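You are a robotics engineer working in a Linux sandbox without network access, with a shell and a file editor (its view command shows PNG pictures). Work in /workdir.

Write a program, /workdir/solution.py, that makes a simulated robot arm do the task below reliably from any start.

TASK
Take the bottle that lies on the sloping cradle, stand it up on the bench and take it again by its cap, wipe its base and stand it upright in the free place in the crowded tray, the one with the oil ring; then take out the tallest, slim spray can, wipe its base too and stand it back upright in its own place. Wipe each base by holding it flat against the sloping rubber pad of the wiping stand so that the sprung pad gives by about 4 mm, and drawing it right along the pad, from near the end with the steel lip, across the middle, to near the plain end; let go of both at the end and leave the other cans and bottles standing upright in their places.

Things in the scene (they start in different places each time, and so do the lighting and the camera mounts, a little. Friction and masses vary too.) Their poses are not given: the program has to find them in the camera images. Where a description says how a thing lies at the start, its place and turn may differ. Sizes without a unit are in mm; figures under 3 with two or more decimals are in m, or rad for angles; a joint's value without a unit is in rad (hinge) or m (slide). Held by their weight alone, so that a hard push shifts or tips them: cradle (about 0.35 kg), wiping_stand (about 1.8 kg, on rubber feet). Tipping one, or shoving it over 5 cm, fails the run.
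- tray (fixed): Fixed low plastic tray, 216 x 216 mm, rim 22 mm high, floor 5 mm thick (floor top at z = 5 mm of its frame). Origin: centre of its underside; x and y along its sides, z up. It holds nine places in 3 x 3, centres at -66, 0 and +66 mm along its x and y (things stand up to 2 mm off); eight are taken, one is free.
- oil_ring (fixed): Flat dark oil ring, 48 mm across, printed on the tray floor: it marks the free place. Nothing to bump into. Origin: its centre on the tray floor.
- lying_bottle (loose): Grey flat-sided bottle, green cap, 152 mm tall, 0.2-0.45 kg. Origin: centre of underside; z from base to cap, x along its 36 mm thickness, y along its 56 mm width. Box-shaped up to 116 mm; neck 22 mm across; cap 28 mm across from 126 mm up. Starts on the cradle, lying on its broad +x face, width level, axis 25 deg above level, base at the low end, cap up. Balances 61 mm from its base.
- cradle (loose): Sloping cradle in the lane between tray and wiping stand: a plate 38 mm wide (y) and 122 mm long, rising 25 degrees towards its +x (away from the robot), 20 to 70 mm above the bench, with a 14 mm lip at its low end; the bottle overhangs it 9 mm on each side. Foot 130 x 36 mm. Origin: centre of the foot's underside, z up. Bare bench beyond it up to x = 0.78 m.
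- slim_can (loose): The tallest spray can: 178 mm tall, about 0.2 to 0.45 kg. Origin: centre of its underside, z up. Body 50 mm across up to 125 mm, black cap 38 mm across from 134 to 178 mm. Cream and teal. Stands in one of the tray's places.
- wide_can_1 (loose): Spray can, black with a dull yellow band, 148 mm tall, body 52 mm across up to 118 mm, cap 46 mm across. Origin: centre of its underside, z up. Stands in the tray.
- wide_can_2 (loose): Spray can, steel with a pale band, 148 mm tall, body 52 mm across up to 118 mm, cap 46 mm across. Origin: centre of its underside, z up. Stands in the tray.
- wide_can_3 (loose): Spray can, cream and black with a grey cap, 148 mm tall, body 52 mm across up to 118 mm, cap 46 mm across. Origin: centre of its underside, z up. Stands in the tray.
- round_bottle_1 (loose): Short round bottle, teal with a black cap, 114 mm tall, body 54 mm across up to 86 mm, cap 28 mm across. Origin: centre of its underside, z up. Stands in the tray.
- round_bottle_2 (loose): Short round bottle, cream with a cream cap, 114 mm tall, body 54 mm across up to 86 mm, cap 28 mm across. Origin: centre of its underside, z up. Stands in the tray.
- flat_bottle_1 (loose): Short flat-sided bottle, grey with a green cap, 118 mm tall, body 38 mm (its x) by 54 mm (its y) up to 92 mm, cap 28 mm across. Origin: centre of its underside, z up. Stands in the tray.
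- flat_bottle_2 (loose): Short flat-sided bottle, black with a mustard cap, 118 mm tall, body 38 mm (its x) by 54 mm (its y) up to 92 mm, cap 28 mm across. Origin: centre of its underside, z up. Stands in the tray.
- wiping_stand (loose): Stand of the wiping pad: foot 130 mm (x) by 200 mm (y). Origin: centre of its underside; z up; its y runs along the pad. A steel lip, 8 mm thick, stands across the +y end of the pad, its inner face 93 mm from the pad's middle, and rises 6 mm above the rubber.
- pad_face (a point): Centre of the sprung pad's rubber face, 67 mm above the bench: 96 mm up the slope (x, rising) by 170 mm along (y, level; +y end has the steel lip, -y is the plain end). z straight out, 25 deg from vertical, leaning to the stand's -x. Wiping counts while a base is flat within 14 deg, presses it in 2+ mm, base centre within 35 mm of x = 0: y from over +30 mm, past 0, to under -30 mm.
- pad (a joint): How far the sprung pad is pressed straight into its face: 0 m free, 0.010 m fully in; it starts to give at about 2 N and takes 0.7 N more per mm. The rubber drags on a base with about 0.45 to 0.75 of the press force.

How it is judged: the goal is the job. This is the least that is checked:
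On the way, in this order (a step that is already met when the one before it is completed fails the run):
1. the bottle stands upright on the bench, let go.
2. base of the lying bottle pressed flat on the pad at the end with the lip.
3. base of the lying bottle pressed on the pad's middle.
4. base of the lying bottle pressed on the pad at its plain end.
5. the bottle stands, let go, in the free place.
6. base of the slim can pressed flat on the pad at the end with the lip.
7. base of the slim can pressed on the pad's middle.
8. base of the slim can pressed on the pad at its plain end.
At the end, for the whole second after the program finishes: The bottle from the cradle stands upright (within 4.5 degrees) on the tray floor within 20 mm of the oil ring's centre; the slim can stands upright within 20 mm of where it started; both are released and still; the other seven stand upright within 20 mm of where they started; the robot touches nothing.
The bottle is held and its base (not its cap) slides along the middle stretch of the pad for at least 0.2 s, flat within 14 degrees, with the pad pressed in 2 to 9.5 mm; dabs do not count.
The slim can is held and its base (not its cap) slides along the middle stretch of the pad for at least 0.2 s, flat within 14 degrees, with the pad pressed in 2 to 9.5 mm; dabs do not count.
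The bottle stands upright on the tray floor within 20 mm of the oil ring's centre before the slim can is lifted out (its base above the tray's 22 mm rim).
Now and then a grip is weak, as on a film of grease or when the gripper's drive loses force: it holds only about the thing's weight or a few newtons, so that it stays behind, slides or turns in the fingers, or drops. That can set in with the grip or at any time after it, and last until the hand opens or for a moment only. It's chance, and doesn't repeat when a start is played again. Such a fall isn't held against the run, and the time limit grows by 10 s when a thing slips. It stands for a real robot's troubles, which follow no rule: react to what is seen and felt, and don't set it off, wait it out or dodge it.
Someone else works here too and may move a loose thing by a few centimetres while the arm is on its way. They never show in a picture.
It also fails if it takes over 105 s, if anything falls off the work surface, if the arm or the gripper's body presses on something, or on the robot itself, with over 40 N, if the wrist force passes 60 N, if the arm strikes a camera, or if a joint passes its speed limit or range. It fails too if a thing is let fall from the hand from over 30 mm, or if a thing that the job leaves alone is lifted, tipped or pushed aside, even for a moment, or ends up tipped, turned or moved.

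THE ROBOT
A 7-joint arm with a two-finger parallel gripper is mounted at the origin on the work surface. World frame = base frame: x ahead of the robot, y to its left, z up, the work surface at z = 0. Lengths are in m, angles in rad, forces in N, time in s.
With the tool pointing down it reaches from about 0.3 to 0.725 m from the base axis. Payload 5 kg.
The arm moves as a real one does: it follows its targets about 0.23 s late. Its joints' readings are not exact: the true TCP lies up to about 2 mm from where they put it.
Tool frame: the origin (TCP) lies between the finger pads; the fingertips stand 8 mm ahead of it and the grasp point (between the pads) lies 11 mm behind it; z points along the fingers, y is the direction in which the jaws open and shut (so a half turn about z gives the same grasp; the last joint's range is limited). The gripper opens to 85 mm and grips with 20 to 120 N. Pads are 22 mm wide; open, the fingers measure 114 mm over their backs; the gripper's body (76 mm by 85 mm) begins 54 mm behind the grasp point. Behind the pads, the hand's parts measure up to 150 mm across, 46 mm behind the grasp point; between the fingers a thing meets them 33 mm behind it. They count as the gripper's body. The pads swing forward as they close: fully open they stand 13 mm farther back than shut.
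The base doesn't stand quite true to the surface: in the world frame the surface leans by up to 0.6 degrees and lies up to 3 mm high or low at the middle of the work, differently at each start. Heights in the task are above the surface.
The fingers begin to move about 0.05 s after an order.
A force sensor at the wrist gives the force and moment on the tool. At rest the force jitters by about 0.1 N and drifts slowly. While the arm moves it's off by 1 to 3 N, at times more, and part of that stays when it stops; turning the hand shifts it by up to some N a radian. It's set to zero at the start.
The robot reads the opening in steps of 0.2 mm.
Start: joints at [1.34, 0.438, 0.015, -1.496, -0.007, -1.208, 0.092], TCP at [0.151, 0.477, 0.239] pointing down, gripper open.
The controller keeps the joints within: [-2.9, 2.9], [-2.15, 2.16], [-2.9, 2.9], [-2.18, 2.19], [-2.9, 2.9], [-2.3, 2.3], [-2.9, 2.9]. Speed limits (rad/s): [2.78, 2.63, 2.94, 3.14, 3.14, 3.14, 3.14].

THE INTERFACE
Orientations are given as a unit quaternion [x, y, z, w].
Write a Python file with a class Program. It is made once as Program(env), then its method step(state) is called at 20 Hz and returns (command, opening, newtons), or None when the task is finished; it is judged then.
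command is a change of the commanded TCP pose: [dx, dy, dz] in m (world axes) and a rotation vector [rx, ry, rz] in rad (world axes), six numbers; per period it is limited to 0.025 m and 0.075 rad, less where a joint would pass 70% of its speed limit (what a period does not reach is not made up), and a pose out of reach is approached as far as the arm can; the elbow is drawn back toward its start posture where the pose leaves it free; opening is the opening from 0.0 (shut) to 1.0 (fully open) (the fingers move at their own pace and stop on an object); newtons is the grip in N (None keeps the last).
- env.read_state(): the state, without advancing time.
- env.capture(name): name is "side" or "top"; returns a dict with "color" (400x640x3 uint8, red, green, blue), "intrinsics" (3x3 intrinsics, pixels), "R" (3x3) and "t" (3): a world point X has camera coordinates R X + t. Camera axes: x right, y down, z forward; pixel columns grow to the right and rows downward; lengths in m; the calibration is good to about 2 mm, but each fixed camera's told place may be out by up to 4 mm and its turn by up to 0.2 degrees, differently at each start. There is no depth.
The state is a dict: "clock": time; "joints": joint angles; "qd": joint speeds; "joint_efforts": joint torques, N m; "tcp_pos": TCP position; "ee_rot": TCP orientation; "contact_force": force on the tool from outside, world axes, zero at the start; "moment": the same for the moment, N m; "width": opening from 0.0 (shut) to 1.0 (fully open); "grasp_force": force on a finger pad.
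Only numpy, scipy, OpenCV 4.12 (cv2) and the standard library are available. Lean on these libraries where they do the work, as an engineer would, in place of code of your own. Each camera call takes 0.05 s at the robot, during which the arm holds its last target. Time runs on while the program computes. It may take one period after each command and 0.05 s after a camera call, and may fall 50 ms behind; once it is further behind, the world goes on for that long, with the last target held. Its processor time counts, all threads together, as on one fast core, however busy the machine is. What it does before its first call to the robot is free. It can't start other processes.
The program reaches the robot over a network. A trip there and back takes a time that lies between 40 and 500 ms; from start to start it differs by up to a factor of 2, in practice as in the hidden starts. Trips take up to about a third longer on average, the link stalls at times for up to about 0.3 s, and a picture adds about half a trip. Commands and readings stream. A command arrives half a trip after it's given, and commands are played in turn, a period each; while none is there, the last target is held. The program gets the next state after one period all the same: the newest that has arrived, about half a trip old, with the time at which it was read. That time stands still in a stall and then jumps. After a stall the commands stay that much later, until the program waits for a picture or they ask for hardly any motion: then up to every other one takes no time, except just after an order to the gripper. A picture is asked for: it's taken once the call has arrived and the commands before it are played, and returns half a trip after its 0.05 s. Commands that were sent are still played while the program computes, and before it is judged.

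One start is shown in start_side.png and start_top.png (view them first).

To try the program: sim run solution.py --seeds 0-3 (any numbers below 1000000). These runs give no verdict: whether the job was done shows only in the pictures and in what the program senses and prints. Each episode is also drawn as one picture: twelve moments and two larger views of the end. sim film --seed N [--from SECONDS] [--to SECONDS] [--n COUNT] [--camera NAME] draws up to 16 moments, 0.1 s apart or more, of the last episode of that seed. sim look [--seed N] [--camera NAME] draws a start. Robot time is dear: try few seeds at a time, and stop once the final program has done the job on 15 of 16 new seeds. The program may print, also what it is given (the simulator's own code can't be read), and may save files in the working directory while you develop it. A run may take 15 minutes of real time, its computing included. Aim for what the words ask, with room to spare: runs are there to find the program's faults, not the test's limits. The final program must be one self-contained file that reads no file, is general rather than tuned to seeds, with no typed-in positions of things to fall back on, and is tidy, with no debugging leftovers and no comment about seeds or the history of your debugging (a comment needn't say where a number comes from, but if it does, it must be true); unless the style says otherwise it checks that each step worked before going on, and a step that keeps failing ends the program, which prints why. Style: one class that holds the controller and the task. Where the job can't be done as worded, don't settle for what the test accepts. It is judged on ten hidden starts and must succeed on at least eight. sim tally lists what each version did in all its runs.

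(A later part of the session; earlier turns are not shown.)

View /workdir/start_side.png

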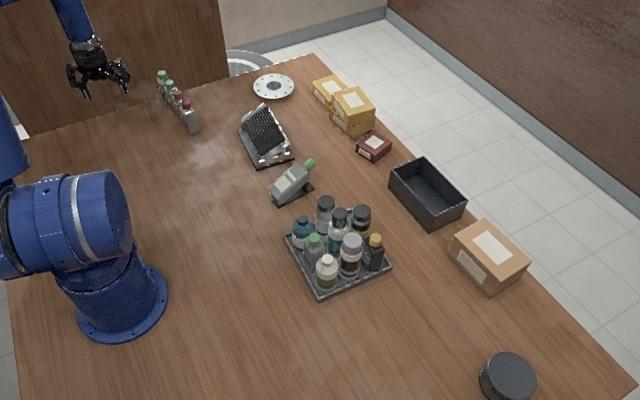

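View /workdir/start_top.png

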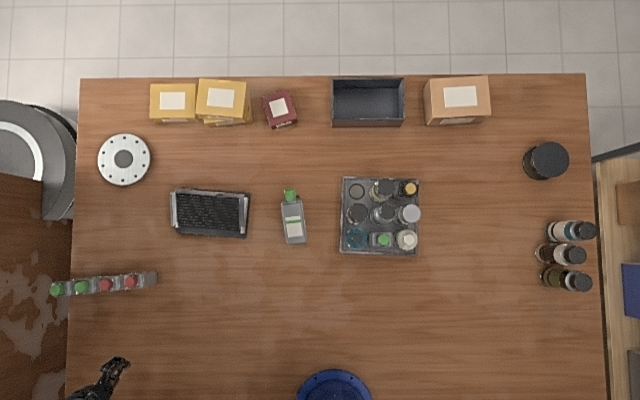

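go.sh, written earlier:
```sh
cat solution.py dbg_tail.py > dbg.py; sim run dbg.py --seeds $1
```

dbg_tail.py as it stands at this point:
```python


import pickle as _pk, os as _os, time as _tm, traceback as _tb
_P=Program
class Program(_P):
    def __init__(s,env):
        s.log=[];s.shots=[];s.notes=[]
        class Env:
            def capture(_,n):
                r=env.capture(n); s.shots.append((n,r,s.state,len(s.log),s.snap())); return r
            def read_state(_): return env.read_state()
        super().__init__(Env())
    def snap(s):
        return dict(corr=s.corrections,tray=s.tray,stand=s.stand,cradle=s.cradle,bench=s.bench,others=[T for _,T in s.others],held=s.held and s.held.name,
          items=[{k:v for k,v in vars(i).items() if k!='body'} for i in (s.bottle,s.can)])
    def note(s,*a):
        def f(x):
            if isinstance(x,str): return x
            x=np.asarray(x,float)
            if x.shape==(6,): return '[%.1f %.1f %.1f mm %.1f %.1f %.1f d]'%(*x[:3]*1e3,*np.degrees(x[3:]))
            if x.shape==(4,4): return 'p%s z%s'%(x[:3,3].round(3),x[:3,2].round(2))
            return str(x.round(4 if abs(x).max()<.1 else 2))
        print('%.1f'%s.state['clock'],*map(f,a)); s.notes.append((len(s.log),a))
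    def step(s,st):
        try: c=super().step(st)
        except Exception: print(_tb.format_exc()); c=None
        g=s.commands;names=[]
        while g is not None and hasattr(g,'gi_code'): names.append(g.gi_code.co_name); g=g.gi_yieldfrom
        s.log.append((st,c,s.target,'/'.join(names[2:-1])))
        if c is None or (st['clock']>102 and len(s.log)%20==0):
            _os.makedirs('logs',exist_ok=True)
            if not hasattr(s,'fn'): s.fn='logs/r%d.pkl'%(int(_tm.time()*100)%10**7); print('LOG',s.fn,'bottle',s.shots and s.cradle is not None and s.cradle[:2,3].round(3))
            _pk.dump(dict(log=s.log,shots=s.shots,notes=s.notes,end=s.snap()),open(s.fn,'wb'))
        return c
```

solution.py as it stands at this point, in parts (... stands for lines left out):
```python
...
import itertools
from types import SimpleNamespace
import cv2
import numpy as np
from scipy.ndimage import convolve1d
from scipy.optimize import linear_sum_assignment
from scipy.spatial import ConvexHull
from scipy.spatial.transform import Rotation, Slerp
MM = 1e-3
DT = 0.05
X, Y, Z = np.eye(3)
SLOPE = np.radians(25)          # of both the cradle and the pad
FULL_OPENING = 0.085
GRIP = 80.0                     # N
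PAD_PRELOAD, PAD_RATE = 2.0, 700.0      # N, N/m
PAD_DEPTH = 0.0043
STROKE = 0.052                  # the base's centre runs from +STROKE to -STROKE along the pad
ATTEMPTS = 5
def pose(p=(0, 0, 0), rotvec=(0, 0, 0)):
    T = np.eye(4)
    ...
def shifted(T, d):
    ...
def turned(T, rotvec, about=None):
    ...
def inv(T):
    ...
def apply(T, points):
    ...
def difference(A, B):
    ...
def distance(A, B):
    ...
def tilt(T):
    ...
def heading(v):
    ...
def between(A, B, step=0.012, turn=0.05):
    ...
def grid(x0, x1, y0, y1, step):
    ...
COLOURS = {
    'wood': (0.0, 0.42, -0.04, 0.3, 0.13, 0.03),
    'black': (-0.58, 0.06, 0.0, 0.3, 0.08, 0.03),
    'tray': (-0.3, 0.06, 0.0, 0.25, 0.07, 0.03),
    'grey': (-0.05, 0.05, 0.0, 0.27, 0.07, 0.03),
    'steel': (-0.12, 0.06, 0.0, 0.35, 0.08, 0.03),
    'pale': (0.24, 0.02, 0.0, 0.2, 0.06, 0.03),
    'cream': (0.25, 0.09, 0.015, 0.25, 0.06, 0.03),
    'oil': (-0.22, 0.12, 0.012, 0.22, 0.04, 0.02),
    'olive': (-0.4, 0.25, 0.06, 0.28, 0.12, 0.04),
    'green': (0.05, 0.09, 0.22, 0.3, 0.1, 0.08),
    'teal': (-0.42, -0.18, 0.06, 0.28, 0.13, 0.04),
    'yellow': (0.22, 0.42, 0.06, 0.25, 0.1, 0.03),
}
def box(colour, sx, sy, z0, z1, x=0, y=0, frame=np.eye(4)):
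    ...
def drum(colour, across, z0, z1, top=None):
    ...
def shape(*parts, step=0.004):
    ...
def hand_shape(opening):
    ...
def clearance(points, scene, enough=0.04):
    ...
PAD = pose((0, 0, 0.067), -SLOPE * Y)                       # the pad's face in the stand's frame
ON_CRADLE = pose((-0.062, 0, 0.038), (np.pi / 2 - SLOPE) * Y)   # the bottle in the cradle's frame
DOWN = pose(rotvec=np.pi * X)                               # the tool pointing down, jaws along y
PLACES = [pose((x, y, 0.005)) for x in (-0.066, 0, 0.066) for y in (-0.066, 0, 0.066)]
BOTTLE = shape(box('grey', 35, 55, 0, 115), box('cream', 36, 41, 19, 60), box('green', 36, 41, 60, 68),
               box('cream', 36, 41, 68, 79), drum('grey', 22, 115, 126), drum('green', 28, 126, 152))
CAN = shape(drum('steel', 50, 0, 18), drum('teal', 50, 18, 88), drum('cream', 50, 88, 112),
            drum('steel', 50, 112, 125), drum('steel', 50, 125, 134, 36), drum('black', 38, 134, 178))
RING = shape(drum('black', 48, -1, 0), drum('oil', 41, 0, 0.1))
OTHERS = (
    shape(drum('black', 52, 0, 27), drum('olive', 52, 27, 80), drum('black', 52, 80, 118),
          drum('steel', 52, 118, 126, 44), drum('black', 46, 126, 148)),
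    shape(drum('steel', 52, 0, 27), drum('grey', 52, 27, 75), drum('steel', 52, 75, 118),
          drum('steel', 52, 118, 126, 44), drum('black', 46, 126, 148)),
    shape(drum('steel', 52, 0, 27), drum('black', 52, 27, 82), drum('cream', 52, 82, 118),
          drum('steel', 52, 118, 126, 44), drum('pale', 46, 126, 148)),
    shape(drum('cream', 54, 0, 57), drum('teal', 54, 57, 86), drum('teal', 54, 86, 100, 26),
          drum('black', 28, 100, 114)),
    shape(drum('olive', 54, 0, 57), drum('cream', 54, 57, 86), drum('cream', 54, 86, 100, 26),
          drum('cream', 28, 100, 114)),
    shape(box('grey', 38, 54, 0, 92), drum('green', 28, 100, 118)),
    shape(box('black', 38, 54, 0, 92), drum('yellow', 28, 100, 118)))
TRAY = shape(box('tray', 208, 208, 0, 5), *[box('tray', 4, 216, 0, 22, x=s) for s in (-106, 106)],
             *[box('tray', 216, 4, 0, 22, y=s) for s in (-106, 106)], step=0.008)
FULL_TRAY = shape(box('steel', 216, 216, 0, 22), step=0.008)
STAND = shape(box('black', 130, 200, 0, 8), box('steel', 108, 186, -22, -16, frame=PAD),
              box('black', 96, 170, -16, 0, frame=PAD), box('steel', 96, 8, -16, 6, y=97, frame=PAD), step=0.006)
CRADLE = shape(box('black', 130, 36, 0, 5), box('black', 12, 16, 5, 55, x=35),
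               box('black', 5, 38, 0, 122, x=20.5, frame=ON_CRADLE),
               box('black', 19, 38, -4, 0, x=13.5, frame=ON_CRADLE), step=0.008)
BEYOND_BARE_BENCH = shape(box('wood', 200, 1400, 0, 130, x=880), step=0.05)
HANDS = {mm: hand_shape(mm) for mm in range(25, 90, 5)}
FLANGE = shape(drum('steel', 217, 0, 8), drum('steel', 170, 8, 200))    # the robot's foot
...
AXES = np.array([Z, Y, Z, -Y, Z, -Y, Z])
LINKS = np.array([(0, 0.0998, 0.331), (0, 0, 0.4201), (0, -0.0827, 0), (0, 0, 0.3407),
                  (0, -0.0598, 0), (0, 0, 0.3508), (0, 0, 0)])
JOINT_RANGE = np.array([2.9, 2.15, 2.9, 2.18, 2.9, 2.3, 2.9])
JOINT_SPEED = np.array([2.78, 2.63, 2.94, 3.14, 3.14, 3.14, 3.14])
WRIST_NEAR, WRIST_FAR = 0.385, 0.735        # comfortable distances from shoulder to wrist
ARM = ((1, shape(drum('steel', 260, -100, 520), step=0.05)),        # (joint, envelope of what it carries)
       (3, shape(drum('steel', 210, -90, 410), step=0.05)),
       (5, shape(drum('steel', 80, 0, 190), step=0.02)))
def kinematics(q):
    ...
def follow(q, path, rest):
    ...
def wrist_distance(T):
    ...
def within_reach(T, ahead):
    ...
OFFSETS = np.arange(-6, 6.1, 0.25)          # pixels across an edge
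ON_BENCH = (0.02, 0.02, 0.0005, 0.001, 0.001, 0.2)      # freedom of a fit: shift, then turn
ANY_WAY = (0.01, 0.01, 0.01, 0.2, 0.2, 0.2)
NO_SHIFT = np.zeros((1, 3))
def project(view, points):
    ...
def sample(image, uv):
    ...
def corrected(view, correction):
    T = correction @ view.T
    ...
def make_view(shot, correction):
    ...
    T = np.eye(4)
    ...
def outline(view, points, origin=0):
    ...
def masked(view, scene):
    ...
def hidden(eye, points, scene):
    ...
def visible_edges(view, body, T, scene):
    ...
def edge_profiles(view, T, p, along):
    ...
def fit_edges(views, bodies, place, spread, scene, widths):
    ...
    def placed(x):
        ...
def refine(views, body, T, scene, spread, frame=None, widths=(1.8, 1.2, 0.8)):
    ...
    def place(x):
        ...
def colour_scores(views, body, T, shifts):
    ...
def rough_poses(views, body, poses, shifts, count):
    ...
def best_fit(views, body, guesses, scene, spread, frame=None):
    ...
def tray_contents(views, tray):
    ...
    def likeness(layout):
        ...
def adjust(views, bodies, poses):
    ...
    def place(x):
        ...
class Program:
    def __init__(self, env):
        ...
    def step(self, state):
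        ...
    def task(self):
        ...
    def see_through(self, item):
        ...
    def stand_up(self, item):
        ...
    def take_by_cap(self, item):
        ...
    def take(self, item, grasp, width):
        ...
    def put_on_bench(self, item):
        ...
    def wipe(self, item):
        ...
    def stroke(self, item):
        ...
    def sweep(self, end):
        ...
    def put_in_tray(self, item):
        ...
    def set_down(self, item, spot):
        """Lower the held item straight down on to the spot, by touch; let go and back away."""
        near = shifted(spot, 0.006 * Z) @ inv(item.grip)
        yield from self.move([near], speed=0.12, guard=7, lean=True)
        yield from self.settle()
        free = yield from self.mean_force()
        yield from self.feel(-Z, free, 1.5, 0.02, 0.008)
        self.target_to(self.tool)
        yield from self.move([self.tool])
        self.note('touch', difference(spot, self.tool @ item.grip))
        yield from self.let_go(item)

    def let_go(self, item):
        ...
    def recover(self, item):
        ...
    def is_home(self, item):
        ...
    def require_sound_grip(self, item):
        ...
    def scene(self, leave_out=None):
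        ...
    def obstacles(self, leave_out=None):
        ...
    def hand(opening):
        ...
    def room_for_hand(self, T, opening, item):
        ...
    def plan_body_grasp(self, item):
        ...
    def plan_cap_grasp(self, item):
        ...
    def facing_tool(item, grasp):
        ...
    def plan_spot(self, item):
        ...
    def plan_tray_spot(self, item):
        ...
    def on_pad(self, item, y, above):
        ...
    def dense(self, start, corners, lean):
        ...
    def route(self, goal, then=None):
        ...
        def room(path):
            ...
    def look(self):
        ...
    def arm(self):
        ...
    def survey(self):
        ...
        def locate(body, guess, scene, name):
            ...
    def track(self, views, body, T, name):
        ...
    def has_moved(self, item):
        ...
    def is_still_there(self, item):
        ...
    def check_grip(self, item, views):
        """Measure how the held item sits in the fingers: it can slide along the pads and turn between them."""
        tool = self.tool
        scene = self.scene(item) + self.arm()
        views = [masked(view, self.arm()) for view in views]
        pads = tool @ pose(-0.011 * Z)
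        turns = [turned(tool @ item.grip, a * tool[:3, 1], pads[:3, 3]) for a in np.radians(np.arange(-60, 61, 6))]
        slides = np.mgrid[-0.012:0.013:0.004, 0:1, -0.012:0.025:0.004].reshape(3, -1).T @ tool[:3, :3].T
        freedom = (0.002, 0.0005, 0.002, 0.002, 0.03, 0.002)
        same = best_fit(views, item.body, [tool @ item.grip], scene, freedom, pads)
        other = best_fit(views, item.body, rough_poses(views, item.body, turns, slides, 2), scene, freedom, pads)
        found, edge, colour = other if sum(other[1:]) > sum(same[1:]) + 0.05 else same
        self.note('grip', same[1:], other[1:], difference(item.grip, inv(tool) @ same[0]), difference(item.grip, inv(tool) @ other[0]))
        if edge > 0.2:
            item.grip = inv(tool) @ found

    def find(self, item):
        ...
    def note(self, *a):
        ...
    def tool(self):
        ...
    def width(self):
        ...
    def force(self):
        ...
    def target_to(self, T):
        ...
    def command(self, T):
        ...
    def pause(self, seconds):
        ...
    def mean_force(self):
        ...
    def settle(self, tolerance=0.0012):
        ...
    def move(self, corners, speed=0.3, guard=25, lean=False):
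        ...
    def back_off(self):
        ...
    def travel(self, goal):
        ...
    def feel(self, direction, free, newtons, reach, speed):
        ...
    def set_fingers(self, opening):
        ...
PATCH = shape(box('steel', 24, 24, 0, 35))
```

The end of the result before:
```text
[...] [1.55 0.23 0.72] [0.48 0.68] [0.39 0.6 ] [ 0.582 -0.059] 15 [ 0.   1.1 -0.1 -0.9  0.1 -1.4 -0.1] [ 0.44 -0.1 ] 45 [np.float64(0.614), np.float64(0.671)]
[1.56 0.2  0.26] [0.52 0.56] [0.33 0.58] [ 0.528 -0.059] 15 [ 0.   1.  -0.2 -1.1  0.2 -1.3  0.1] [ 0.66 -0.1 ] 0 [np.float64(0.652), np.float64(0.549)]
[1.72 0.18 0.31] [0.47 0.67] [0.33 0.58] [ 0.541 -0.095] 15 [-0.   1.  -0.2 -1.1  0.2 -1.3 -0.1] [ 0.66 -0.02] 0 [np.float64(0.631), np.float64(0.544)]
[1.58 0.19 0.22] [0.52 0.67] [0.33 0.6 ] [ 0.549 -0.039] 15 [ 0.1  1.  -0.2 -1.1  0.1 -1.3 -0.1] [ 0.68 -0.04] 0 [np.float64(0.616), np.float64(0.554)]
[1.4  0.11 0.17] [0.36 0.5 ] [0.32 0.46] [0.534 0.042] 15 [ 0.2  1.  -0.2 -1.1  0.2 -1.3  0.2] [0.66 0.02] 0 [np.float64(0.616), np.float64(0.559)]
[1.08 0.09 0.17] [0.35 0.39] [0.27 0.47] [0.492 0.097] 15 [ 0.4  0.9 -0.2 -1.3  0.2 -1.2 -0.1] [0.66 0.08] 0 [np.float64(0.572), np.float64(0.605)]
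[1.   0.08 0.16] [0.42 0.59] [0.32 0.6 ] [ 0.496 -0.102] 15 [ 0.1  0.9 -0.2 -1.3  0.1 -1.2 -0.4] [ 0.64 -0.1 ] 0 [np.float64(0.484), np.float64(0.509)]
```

```bash
cd /workdir; time sh go.sh 0-1
```

```text
seed 0: stopped at 51.08 s: the force at the wrist passed 60 N (51.08 s, 1.63 s of it while the program computed)
  peaks (forces smoothed over 0.04 s; joint_speed as a share of its limit): {'wrist_N': 64.0, 'joint_speed': 0.46}
  printed:
    0.3 wiping stand 0.51 0.78
    0.3 bottle 0.34 0.67
    5.3 track bottle [0.32 0.22] [0.31 0.22] [0.3 0.7 -0.0 mm -0.0 0.0 0.0 d] [0.5 0.8 -0.0 mm -0.0 0.0 -0.3 d]
    9.0 weight 3.0 0.0548 84.82
    13.2 grip [0.4 0.2] [0.38 0.23] [-3.7 -0.7 0.0 mm -0.0 0.6 -0.0 d] [1.4 -0.7 5.9 mm -0.0 4.3 -0.0 d]
    16.8 touch [2.9 -0.2 2.3 mm -0.1 -0.5 0.0 d]
    21.6 track bottle [0.29 0.07] [0.29 0.07] [3.0 -2.4 -0.0 mm 0.0 -0.0 -7.1 d] [3.0 -2.6 -0.0 mm 0.0 -0.0 -7.5 d]
    25.4 weight 3.09 0.0257 78.69
    28.9 track wiping stand [0.58 0.64] [0.58 0.64] [0.0 0.2 -0.5 mm 0.0 -0.0 -0.0 d] [0.0 0.2 -0.5 mm 0.0 -0.0 -0.0 d]
    28.9 grip [0.4  0.37] [0.33 0.43] [-1.0 0.1 -2.7 mm 0.0 -0.3 -0.0 d] [-8.0 0.7 13.7 mm -0.1 -6.2 0.0 d]
    32.5 press 6.44 -0.002
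    34.0 press 4.98 0.0
    36.5 stroke 3.21 4.4 4.94
    40.1 grip [0.3 0.2] [0.26 0.21] [1.9 -0.0 -1.7 mm -0.0 0.3 -0.0 d] [61.8 0.4 5.7 mm -0.1 27.2 -0.0 d]
    44.3 s, bottle: the hand met something on its way
    45.3 s, bottle: the hand met something on its way
    48.9 grip [0.27 0.03] [0.18 0.13] [4.2 -0.2 -2.3 mm 0.0 1.6 0.0 d] [124.3 -0.4 -63.8 mm 0.0 65.4 -0.0 d]
    50.2 grip [0.25 0.04] [0.16 0.18] [0.8 -0.2 -2.7 mm 0.0 0.8 0.0 d] [116.3 0.0 -44.9 mm -0.0 53.0 -0.0 d]
seed 1: stopped at 52.44 s: the force at the wrist passed 60 N (52.44 s, 2.83 s of it while the program computed)
  peaks (forces smoothed over 0.04 s; joint_speed as a share of its limit): {'wrist_N': 69.23, 'joint_speed': 0.46}
  printed:
    0.4 wiping stand 0.47 0.73
    0.4 bottle 0.32 0.5
    5.4 track bottle [0.38 0.15] [0.38 0.15] [0.5 0.5 -0.0 mm -0.0 0.0 -0.1 d] [0.5 0.5 -0.0 mm -0.0 0.0 -0.0 d]
    9.1 weight 3.54 0.0548 84.64
    13.2 grip [0.48 0.17] [0.48 0.24] [-5.4 -0.7 -4.8 mm -0.0 -1.1 0.0 d] [-4.9 -0.5 -4.8 mm 0.0 -0.6 0.0 d]
    16.6 touch [1.6 1.2 3.2 mm 0.2 -0.3 -0.1 d]
    22.2 track bottle [ 0.37 -0.08] [0.18 0.04] [-3.4 -4.0 -0.0 mm 0.0 0.0 -4.0 d] [-70.5 -72.2 -0.2 mm 0.0 0.0 1.8 d]
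    26.6 weight 3.26 0.0251 78.72
    29.7 track wiping stand [0.53 0.68] [0.53 0.68] [-0.0 -0.3 -0.4 mm 0.0 0.0 0.0 d] [-0.0 -0.3 -0.4 mm 0.0 0.0 0.0 d]
    29.7 grip [0.46 0.27] [0.46 0.4 ] [-1.7 -1.1 1.0 mm 0.1 -1.7 -0.1 d] [-5.1 -0.9 24.1 mm 0.1 -3.5 -0.0 d]
    29.7 s, bottle: it has shifted in the fingers
    32.6 grip [ 0.39 -0.15] [ 0.42 -0.13] [7.7 -0.3 0.2 mm 0.0 3.4 -0.0 d] [8.8 -0.5 -13.8 mm 0.0 5.0 0.0 d]
    34.2 grip [ 0.34 -0.17] [ 0.14 -0.1 ] [-1.7 0.0 -0.6 mm 0.0 -1.0 0.0 d] [127.1 -0.0 -36.4 mm 0.0 50.5 0.0 d]
    37.4 s, bottle: the hand met something on its way
    38.5 s, bottle: the hand met something on its way
    40.6 grip [ 0.37 -0.19] [ 0.37 -0.12] [0.2 0.0 -1.1 mm 0.0 0.0 0.0 d] [2.6 0.5 -10.5 mm -0.0 2.8 0.0 d]
    42.0 grip [ 0.3  -0.17] [ 0.15 -0.06] [-2.8 0.3 1.1 mm -0.0 -2.3 0.0 d] [136.6 -0.2 -61.1 mm 0.0 62.5 -0.0 d]
    44.9 touch [2.9 2.0 7.2 mm 0.2 -0.3 -0.0 d]
    47.5 track bottle [ 0.35 -0.08] [ 0.45 -0.  ] [-3.6 -7.6 -0.0 mm 0.0 -0.0 -2.8 d] [16.8 78.4 -0.0 mm -0.0 -0.0 -4.5 d]
    49.3 track bottle [ 0.18 -0.24] [ 0.35 -0.21] [4.5 2.3 -0.0 mm 0.0 -0.0 -7.1 d] [-18.7 -55.3 0.2 mm 0.0 0.0 8.5 d]
    51.0 track bottle [ 0.31 -0.02] [ 0.38 -0.09] [3.9 1.3 -0.0 mm 0.0 0.0 -6.5 d] [0.9 -0.7 0.2 mm 0.0 0.0 -2.2 d]
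seed 0 drawn, picture: /workdir/pics/film_15_0.png
seed 1 drawn, picture: /workdir/pics/film_15_1.png
2 run

real	2m33.329s
user	0m0.111s
sys	0m0.017s
```

View /workdir/pics/film_15_0.png

```bash
cd /workdir; ls logs; sim film --seed 0 --from 12 --to 46 --n 16 --camera side
```

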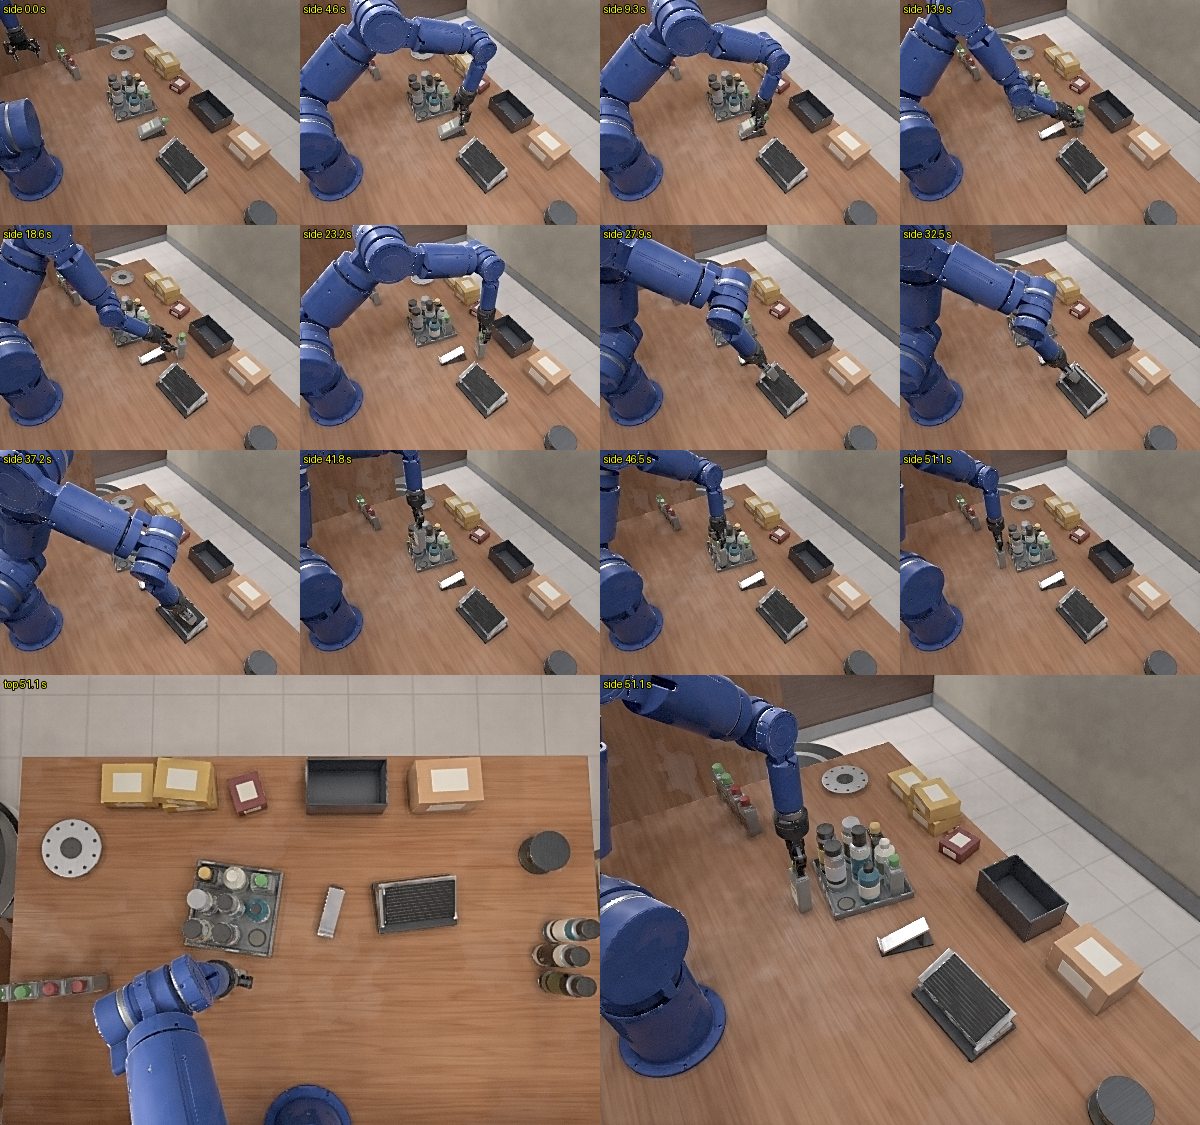

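```text
picture: /workdir/pics/part_0_0.png
ls: cannot access 'logs': No such file or directory
```

```bash
cd /workdir; python3 - <<'E'
s=open('dbg_tail.py').read()
s=s.replace("s.log=[];s.shots=[];s.notes=[]","s.n=0;_os.makedirs('logs',exist_ok=True);s.fn='logs/r%d.pkl'%(int(_tm.time()*1000)%10**8);s.f=open(s.fn,'wb');print('LOG',s.fn)")
s=s.replace("s.shots.append((n,r,s.state,len(s.log),s.snap()))","s.put('shot',(n,r,s.state,s.n,s.snap()))")
s=s.replace("s.notes.append((len(s.log),a))","s.put('note',(s.n,a))")
s=s[:s.index("        s.log.append")]+"""        s.put('log',(st,c,s.target,'/'.join(names[2:-1])));s.n+=1
        return c
    def put(s,k,v): _pk.dump((k,v),s.f);s.f.flush()
"""
open('dbg_tail.py','w').write(s)
s=open('solution.py').read()
s=s.replace("        if edge > 0.2:\n            item.grip = inv(tool) @ found","        if edge > 2:\n            item.grip = inv(tool) @ found")
s=s.replace("near = shifted(spot, 0.006 * Z)","near = shifted(spot, 0.010 * Z)")
open('solution.py','w').write(s)
E
cat >> util.py <<'E'
def rd(fn):
    o={'log':[],'shot':[],'note':[]};f=open(fn if '/' in fn else 'logs/r%s.pkl'%fn,'rb')
    while True:
        try:k,v=pickle.load(f)
        except Exception: return o
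        o[k].append(v)
def restore(L,i):
    "program as at look i, with its two shots"
    import solution as S
    a,b=L['shot'][2*i:2*i+2];sn=a[4]
    st=L['log'][min(a[3]+1,len(L['log'])-1)][0]
    class Env:
        def capture(s,n): return a[1] if n=='top' else b[1]
        def read_state(s): return st
    p=S.Program(Env());p.state=st;p.rest=L['log'][0][0]['joints'];p.target=p.tool
    if i:
        p.corrections=sn['corr'];p.tray=sn['tray'];p.stand=sn['stand'];p.cradle=sn['cradle'];p.bench=sn['bench'];p.others=list(zip(S.OTHERS,sn['others']))
        for it,d in zip((p.bottle,p.can),sn['items']):
            for k in ('pose','home','grip','wiped'): setattr(it,k,d[k])
            if sn['held']==it.name: p.held=it;p.grip_width=p.width
        p.side_eye=S.make_view(b[1],p.corrections[1]).eye
    return p,a[1]['color'],b[1]['color']
def crop(v,col,things,scene,f=4,n=120,draw=True):
    import solution as S
    b,T=things[0];c=S.project(v,S.apply(T,(b.low+b.high)/2)).round().astype(int);o=c-n//2
    im=cv2.resize(cv2.getRectSubPix(col,(n+1,n+1),tuple(c.astype(float)))[:n,:n],None,fx=f,fy=f,interpolation=cv2.INTER_CUBIC)
    for (b,T),k in zip(things,[(255,0,255),(255,255,0),(0,255,255)]):
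        p,_=S.visible_edges(v,b,T,scene)
        for q in (S.project(v,S.apply(T,p))-o+.5)*f-.5: cv2.circle(im,tuple(np.round(q).astype(int)),1,k,-1)
    return im
def trace(L,t0,t1,k=1):
    import solution as S
    from scipy.spatial.transform import Rotation as R
    np.set_printoptions(precision=1,suppress=True,linewidth=200,floatmode='fixed')
    for st,c,T,n in L['log'][::k]:
        if t0<=st['clock']<=t1: print('%.2f'%st['clock'],st['tcp_pos']*1e3,(T[:3,3]-st['tcp_pos'])*1e3,'F',st['contact_force'],'M',st['moment']*100,'w%.1f g%.0f qd%.2f'%(st['width']*85,st['grasp_force'],abs(st['qd']).max()),n)
E
time sh go.sh 2-3
```

```text
seed 2: ran (27.91 s, 1.41 s of it while the program computed)
  peaks (forces smoothed over 0.04 s; joint_speed as a share of its limit): {'wrist_N': 28.86, 'joint_speed': 0.42}
  printed:
    LOG logs/r20609833.pkl
    0.4 wiping stand 0.51 0.78
    0.4 bottle 0.38 0.72
    5.5 track bottle [0.36 0.33] [0.36 0.33] [0.2 0.0 -0.0 mm -0.0 0.0 0.2 d] [0.2 0.0 -0.0 mm -0.0 0.0 0.1 d]
    9.1 weight 2.72 0.0548 84.6
    13.0 grip [0.42 0.21] [0.34 0.23] [0.6 0.1 0.7 mm 0.0 0.3 -0.0 d] [0.6 0.3 31.1 mm 0.0 8.8 0.0 d]
    16.0 s, bottle: the hand met something on its way
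    18.0 grip [0.44 0.22] [0.35 0.24] [0.6 -0.2 1.2 mm -0.0 0.4 -0.0 d] [-0.1 0.1 31.1 mm 0.0 8.6 -0.0 d]
    19.6 grip [0.42 0.21] [0.33 0.23] [0.4 0.2 0.1 mm 0.0 0.2 0.0 d] [1.0 0.3 31.4 mm 0.0 9.2 0.0 d]
    22.5 touch [1.4 1.5 1.9 mm 0.1 -0.2 0.1 d]
    24.2 s, bottle: the arm cannot make the move
    25.0 s, bottle: the arm cannot make the move
    25.7 s, bottle: the arm cannot make the move
    26.5 s, bottle: the arm cannot make the move
    Stopped: the bottle failed 5 times
seed 3: ran (34.79 s, 2.54 s of it while the program computed)
  peaks (forces smoothed over 0.04 s; joint_speed as a share of its limit): {'wrist_N': 59.45, 'joint_speed': 0.45}; upsets: ['wiping_stand was moved 25 mm at 3.4 s']
  printed:
    LOG logs/r20610148.pkl
    0.4 wiping stand 0.48 0.68
    0.4 bottle 0.39 0.6
    6.3 track bottle [0.33 0.21] [0.33 0.21] [0.6 0.0 -0.0 mm -0.0 0.0 0.3 d] [0.6 -0.1 -0.0 mm -0.0 0.0 0.4 d]
    10.2 weight 3.66 0.0548 84.84
    14.7 grip [0.32 0.24] [0.31 0.26] [-0.2 -0.1 -0.3 mm 0.0 0.3 0.0 d] [-11.7 -0.0 8.1 mm 0.0 0.4 0.0 d]
    18.3 s, bottle: the hand met something on its way
    20.2 grip [0.35 0.25] [0.36 0.26] [-0.2 -0.2 -0.2 mm 0.0 0.4 0.0 d] [-10.4 0.1 6.3 mm 0.0 0.0 0.0 d]
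    21.5 grip [0.3  0.25] [0.32 0.26] [-0.4 -0.3 -0.2 mm 0.0 0.3 0.0 d] [-9.1 0.0 3.1 mm 0.0 -0.7 0.0 d]
    24.6 s, bottle: the hand met something on its way
    25.6 s, bottle: the hand met something on its way
    27.6 grip [0.34 0.25] [0.37 0.25] [-0.1 -0.1 -0.2 mm 0.0 0.4 0.0 d] [-9.2 0.4 4.2 mm 0.0 0.1 0.0 d]
    29.1 grip [0.31 0.25] [0.33 0.25] [-0.0 -0.2 0.0 mm 0.0 0.4 0.0 d] [-1.6 -0.1 -1.7 mm -0.0 -0.9 0.0 d]
    32.4 s, bottle: the hand met something on its way
    33.4 s, bottle: the hand met something on its way
    Stopped: the bottle failed 5 times
seed 2 drawn, picture: /workdir/pics/film_17_2.png
seed 3 drawn, picture: /workdir/pics/film_17_3.png
2 run

real	1m30.040s
user	0m0.088s
sys	0m0.019s
```

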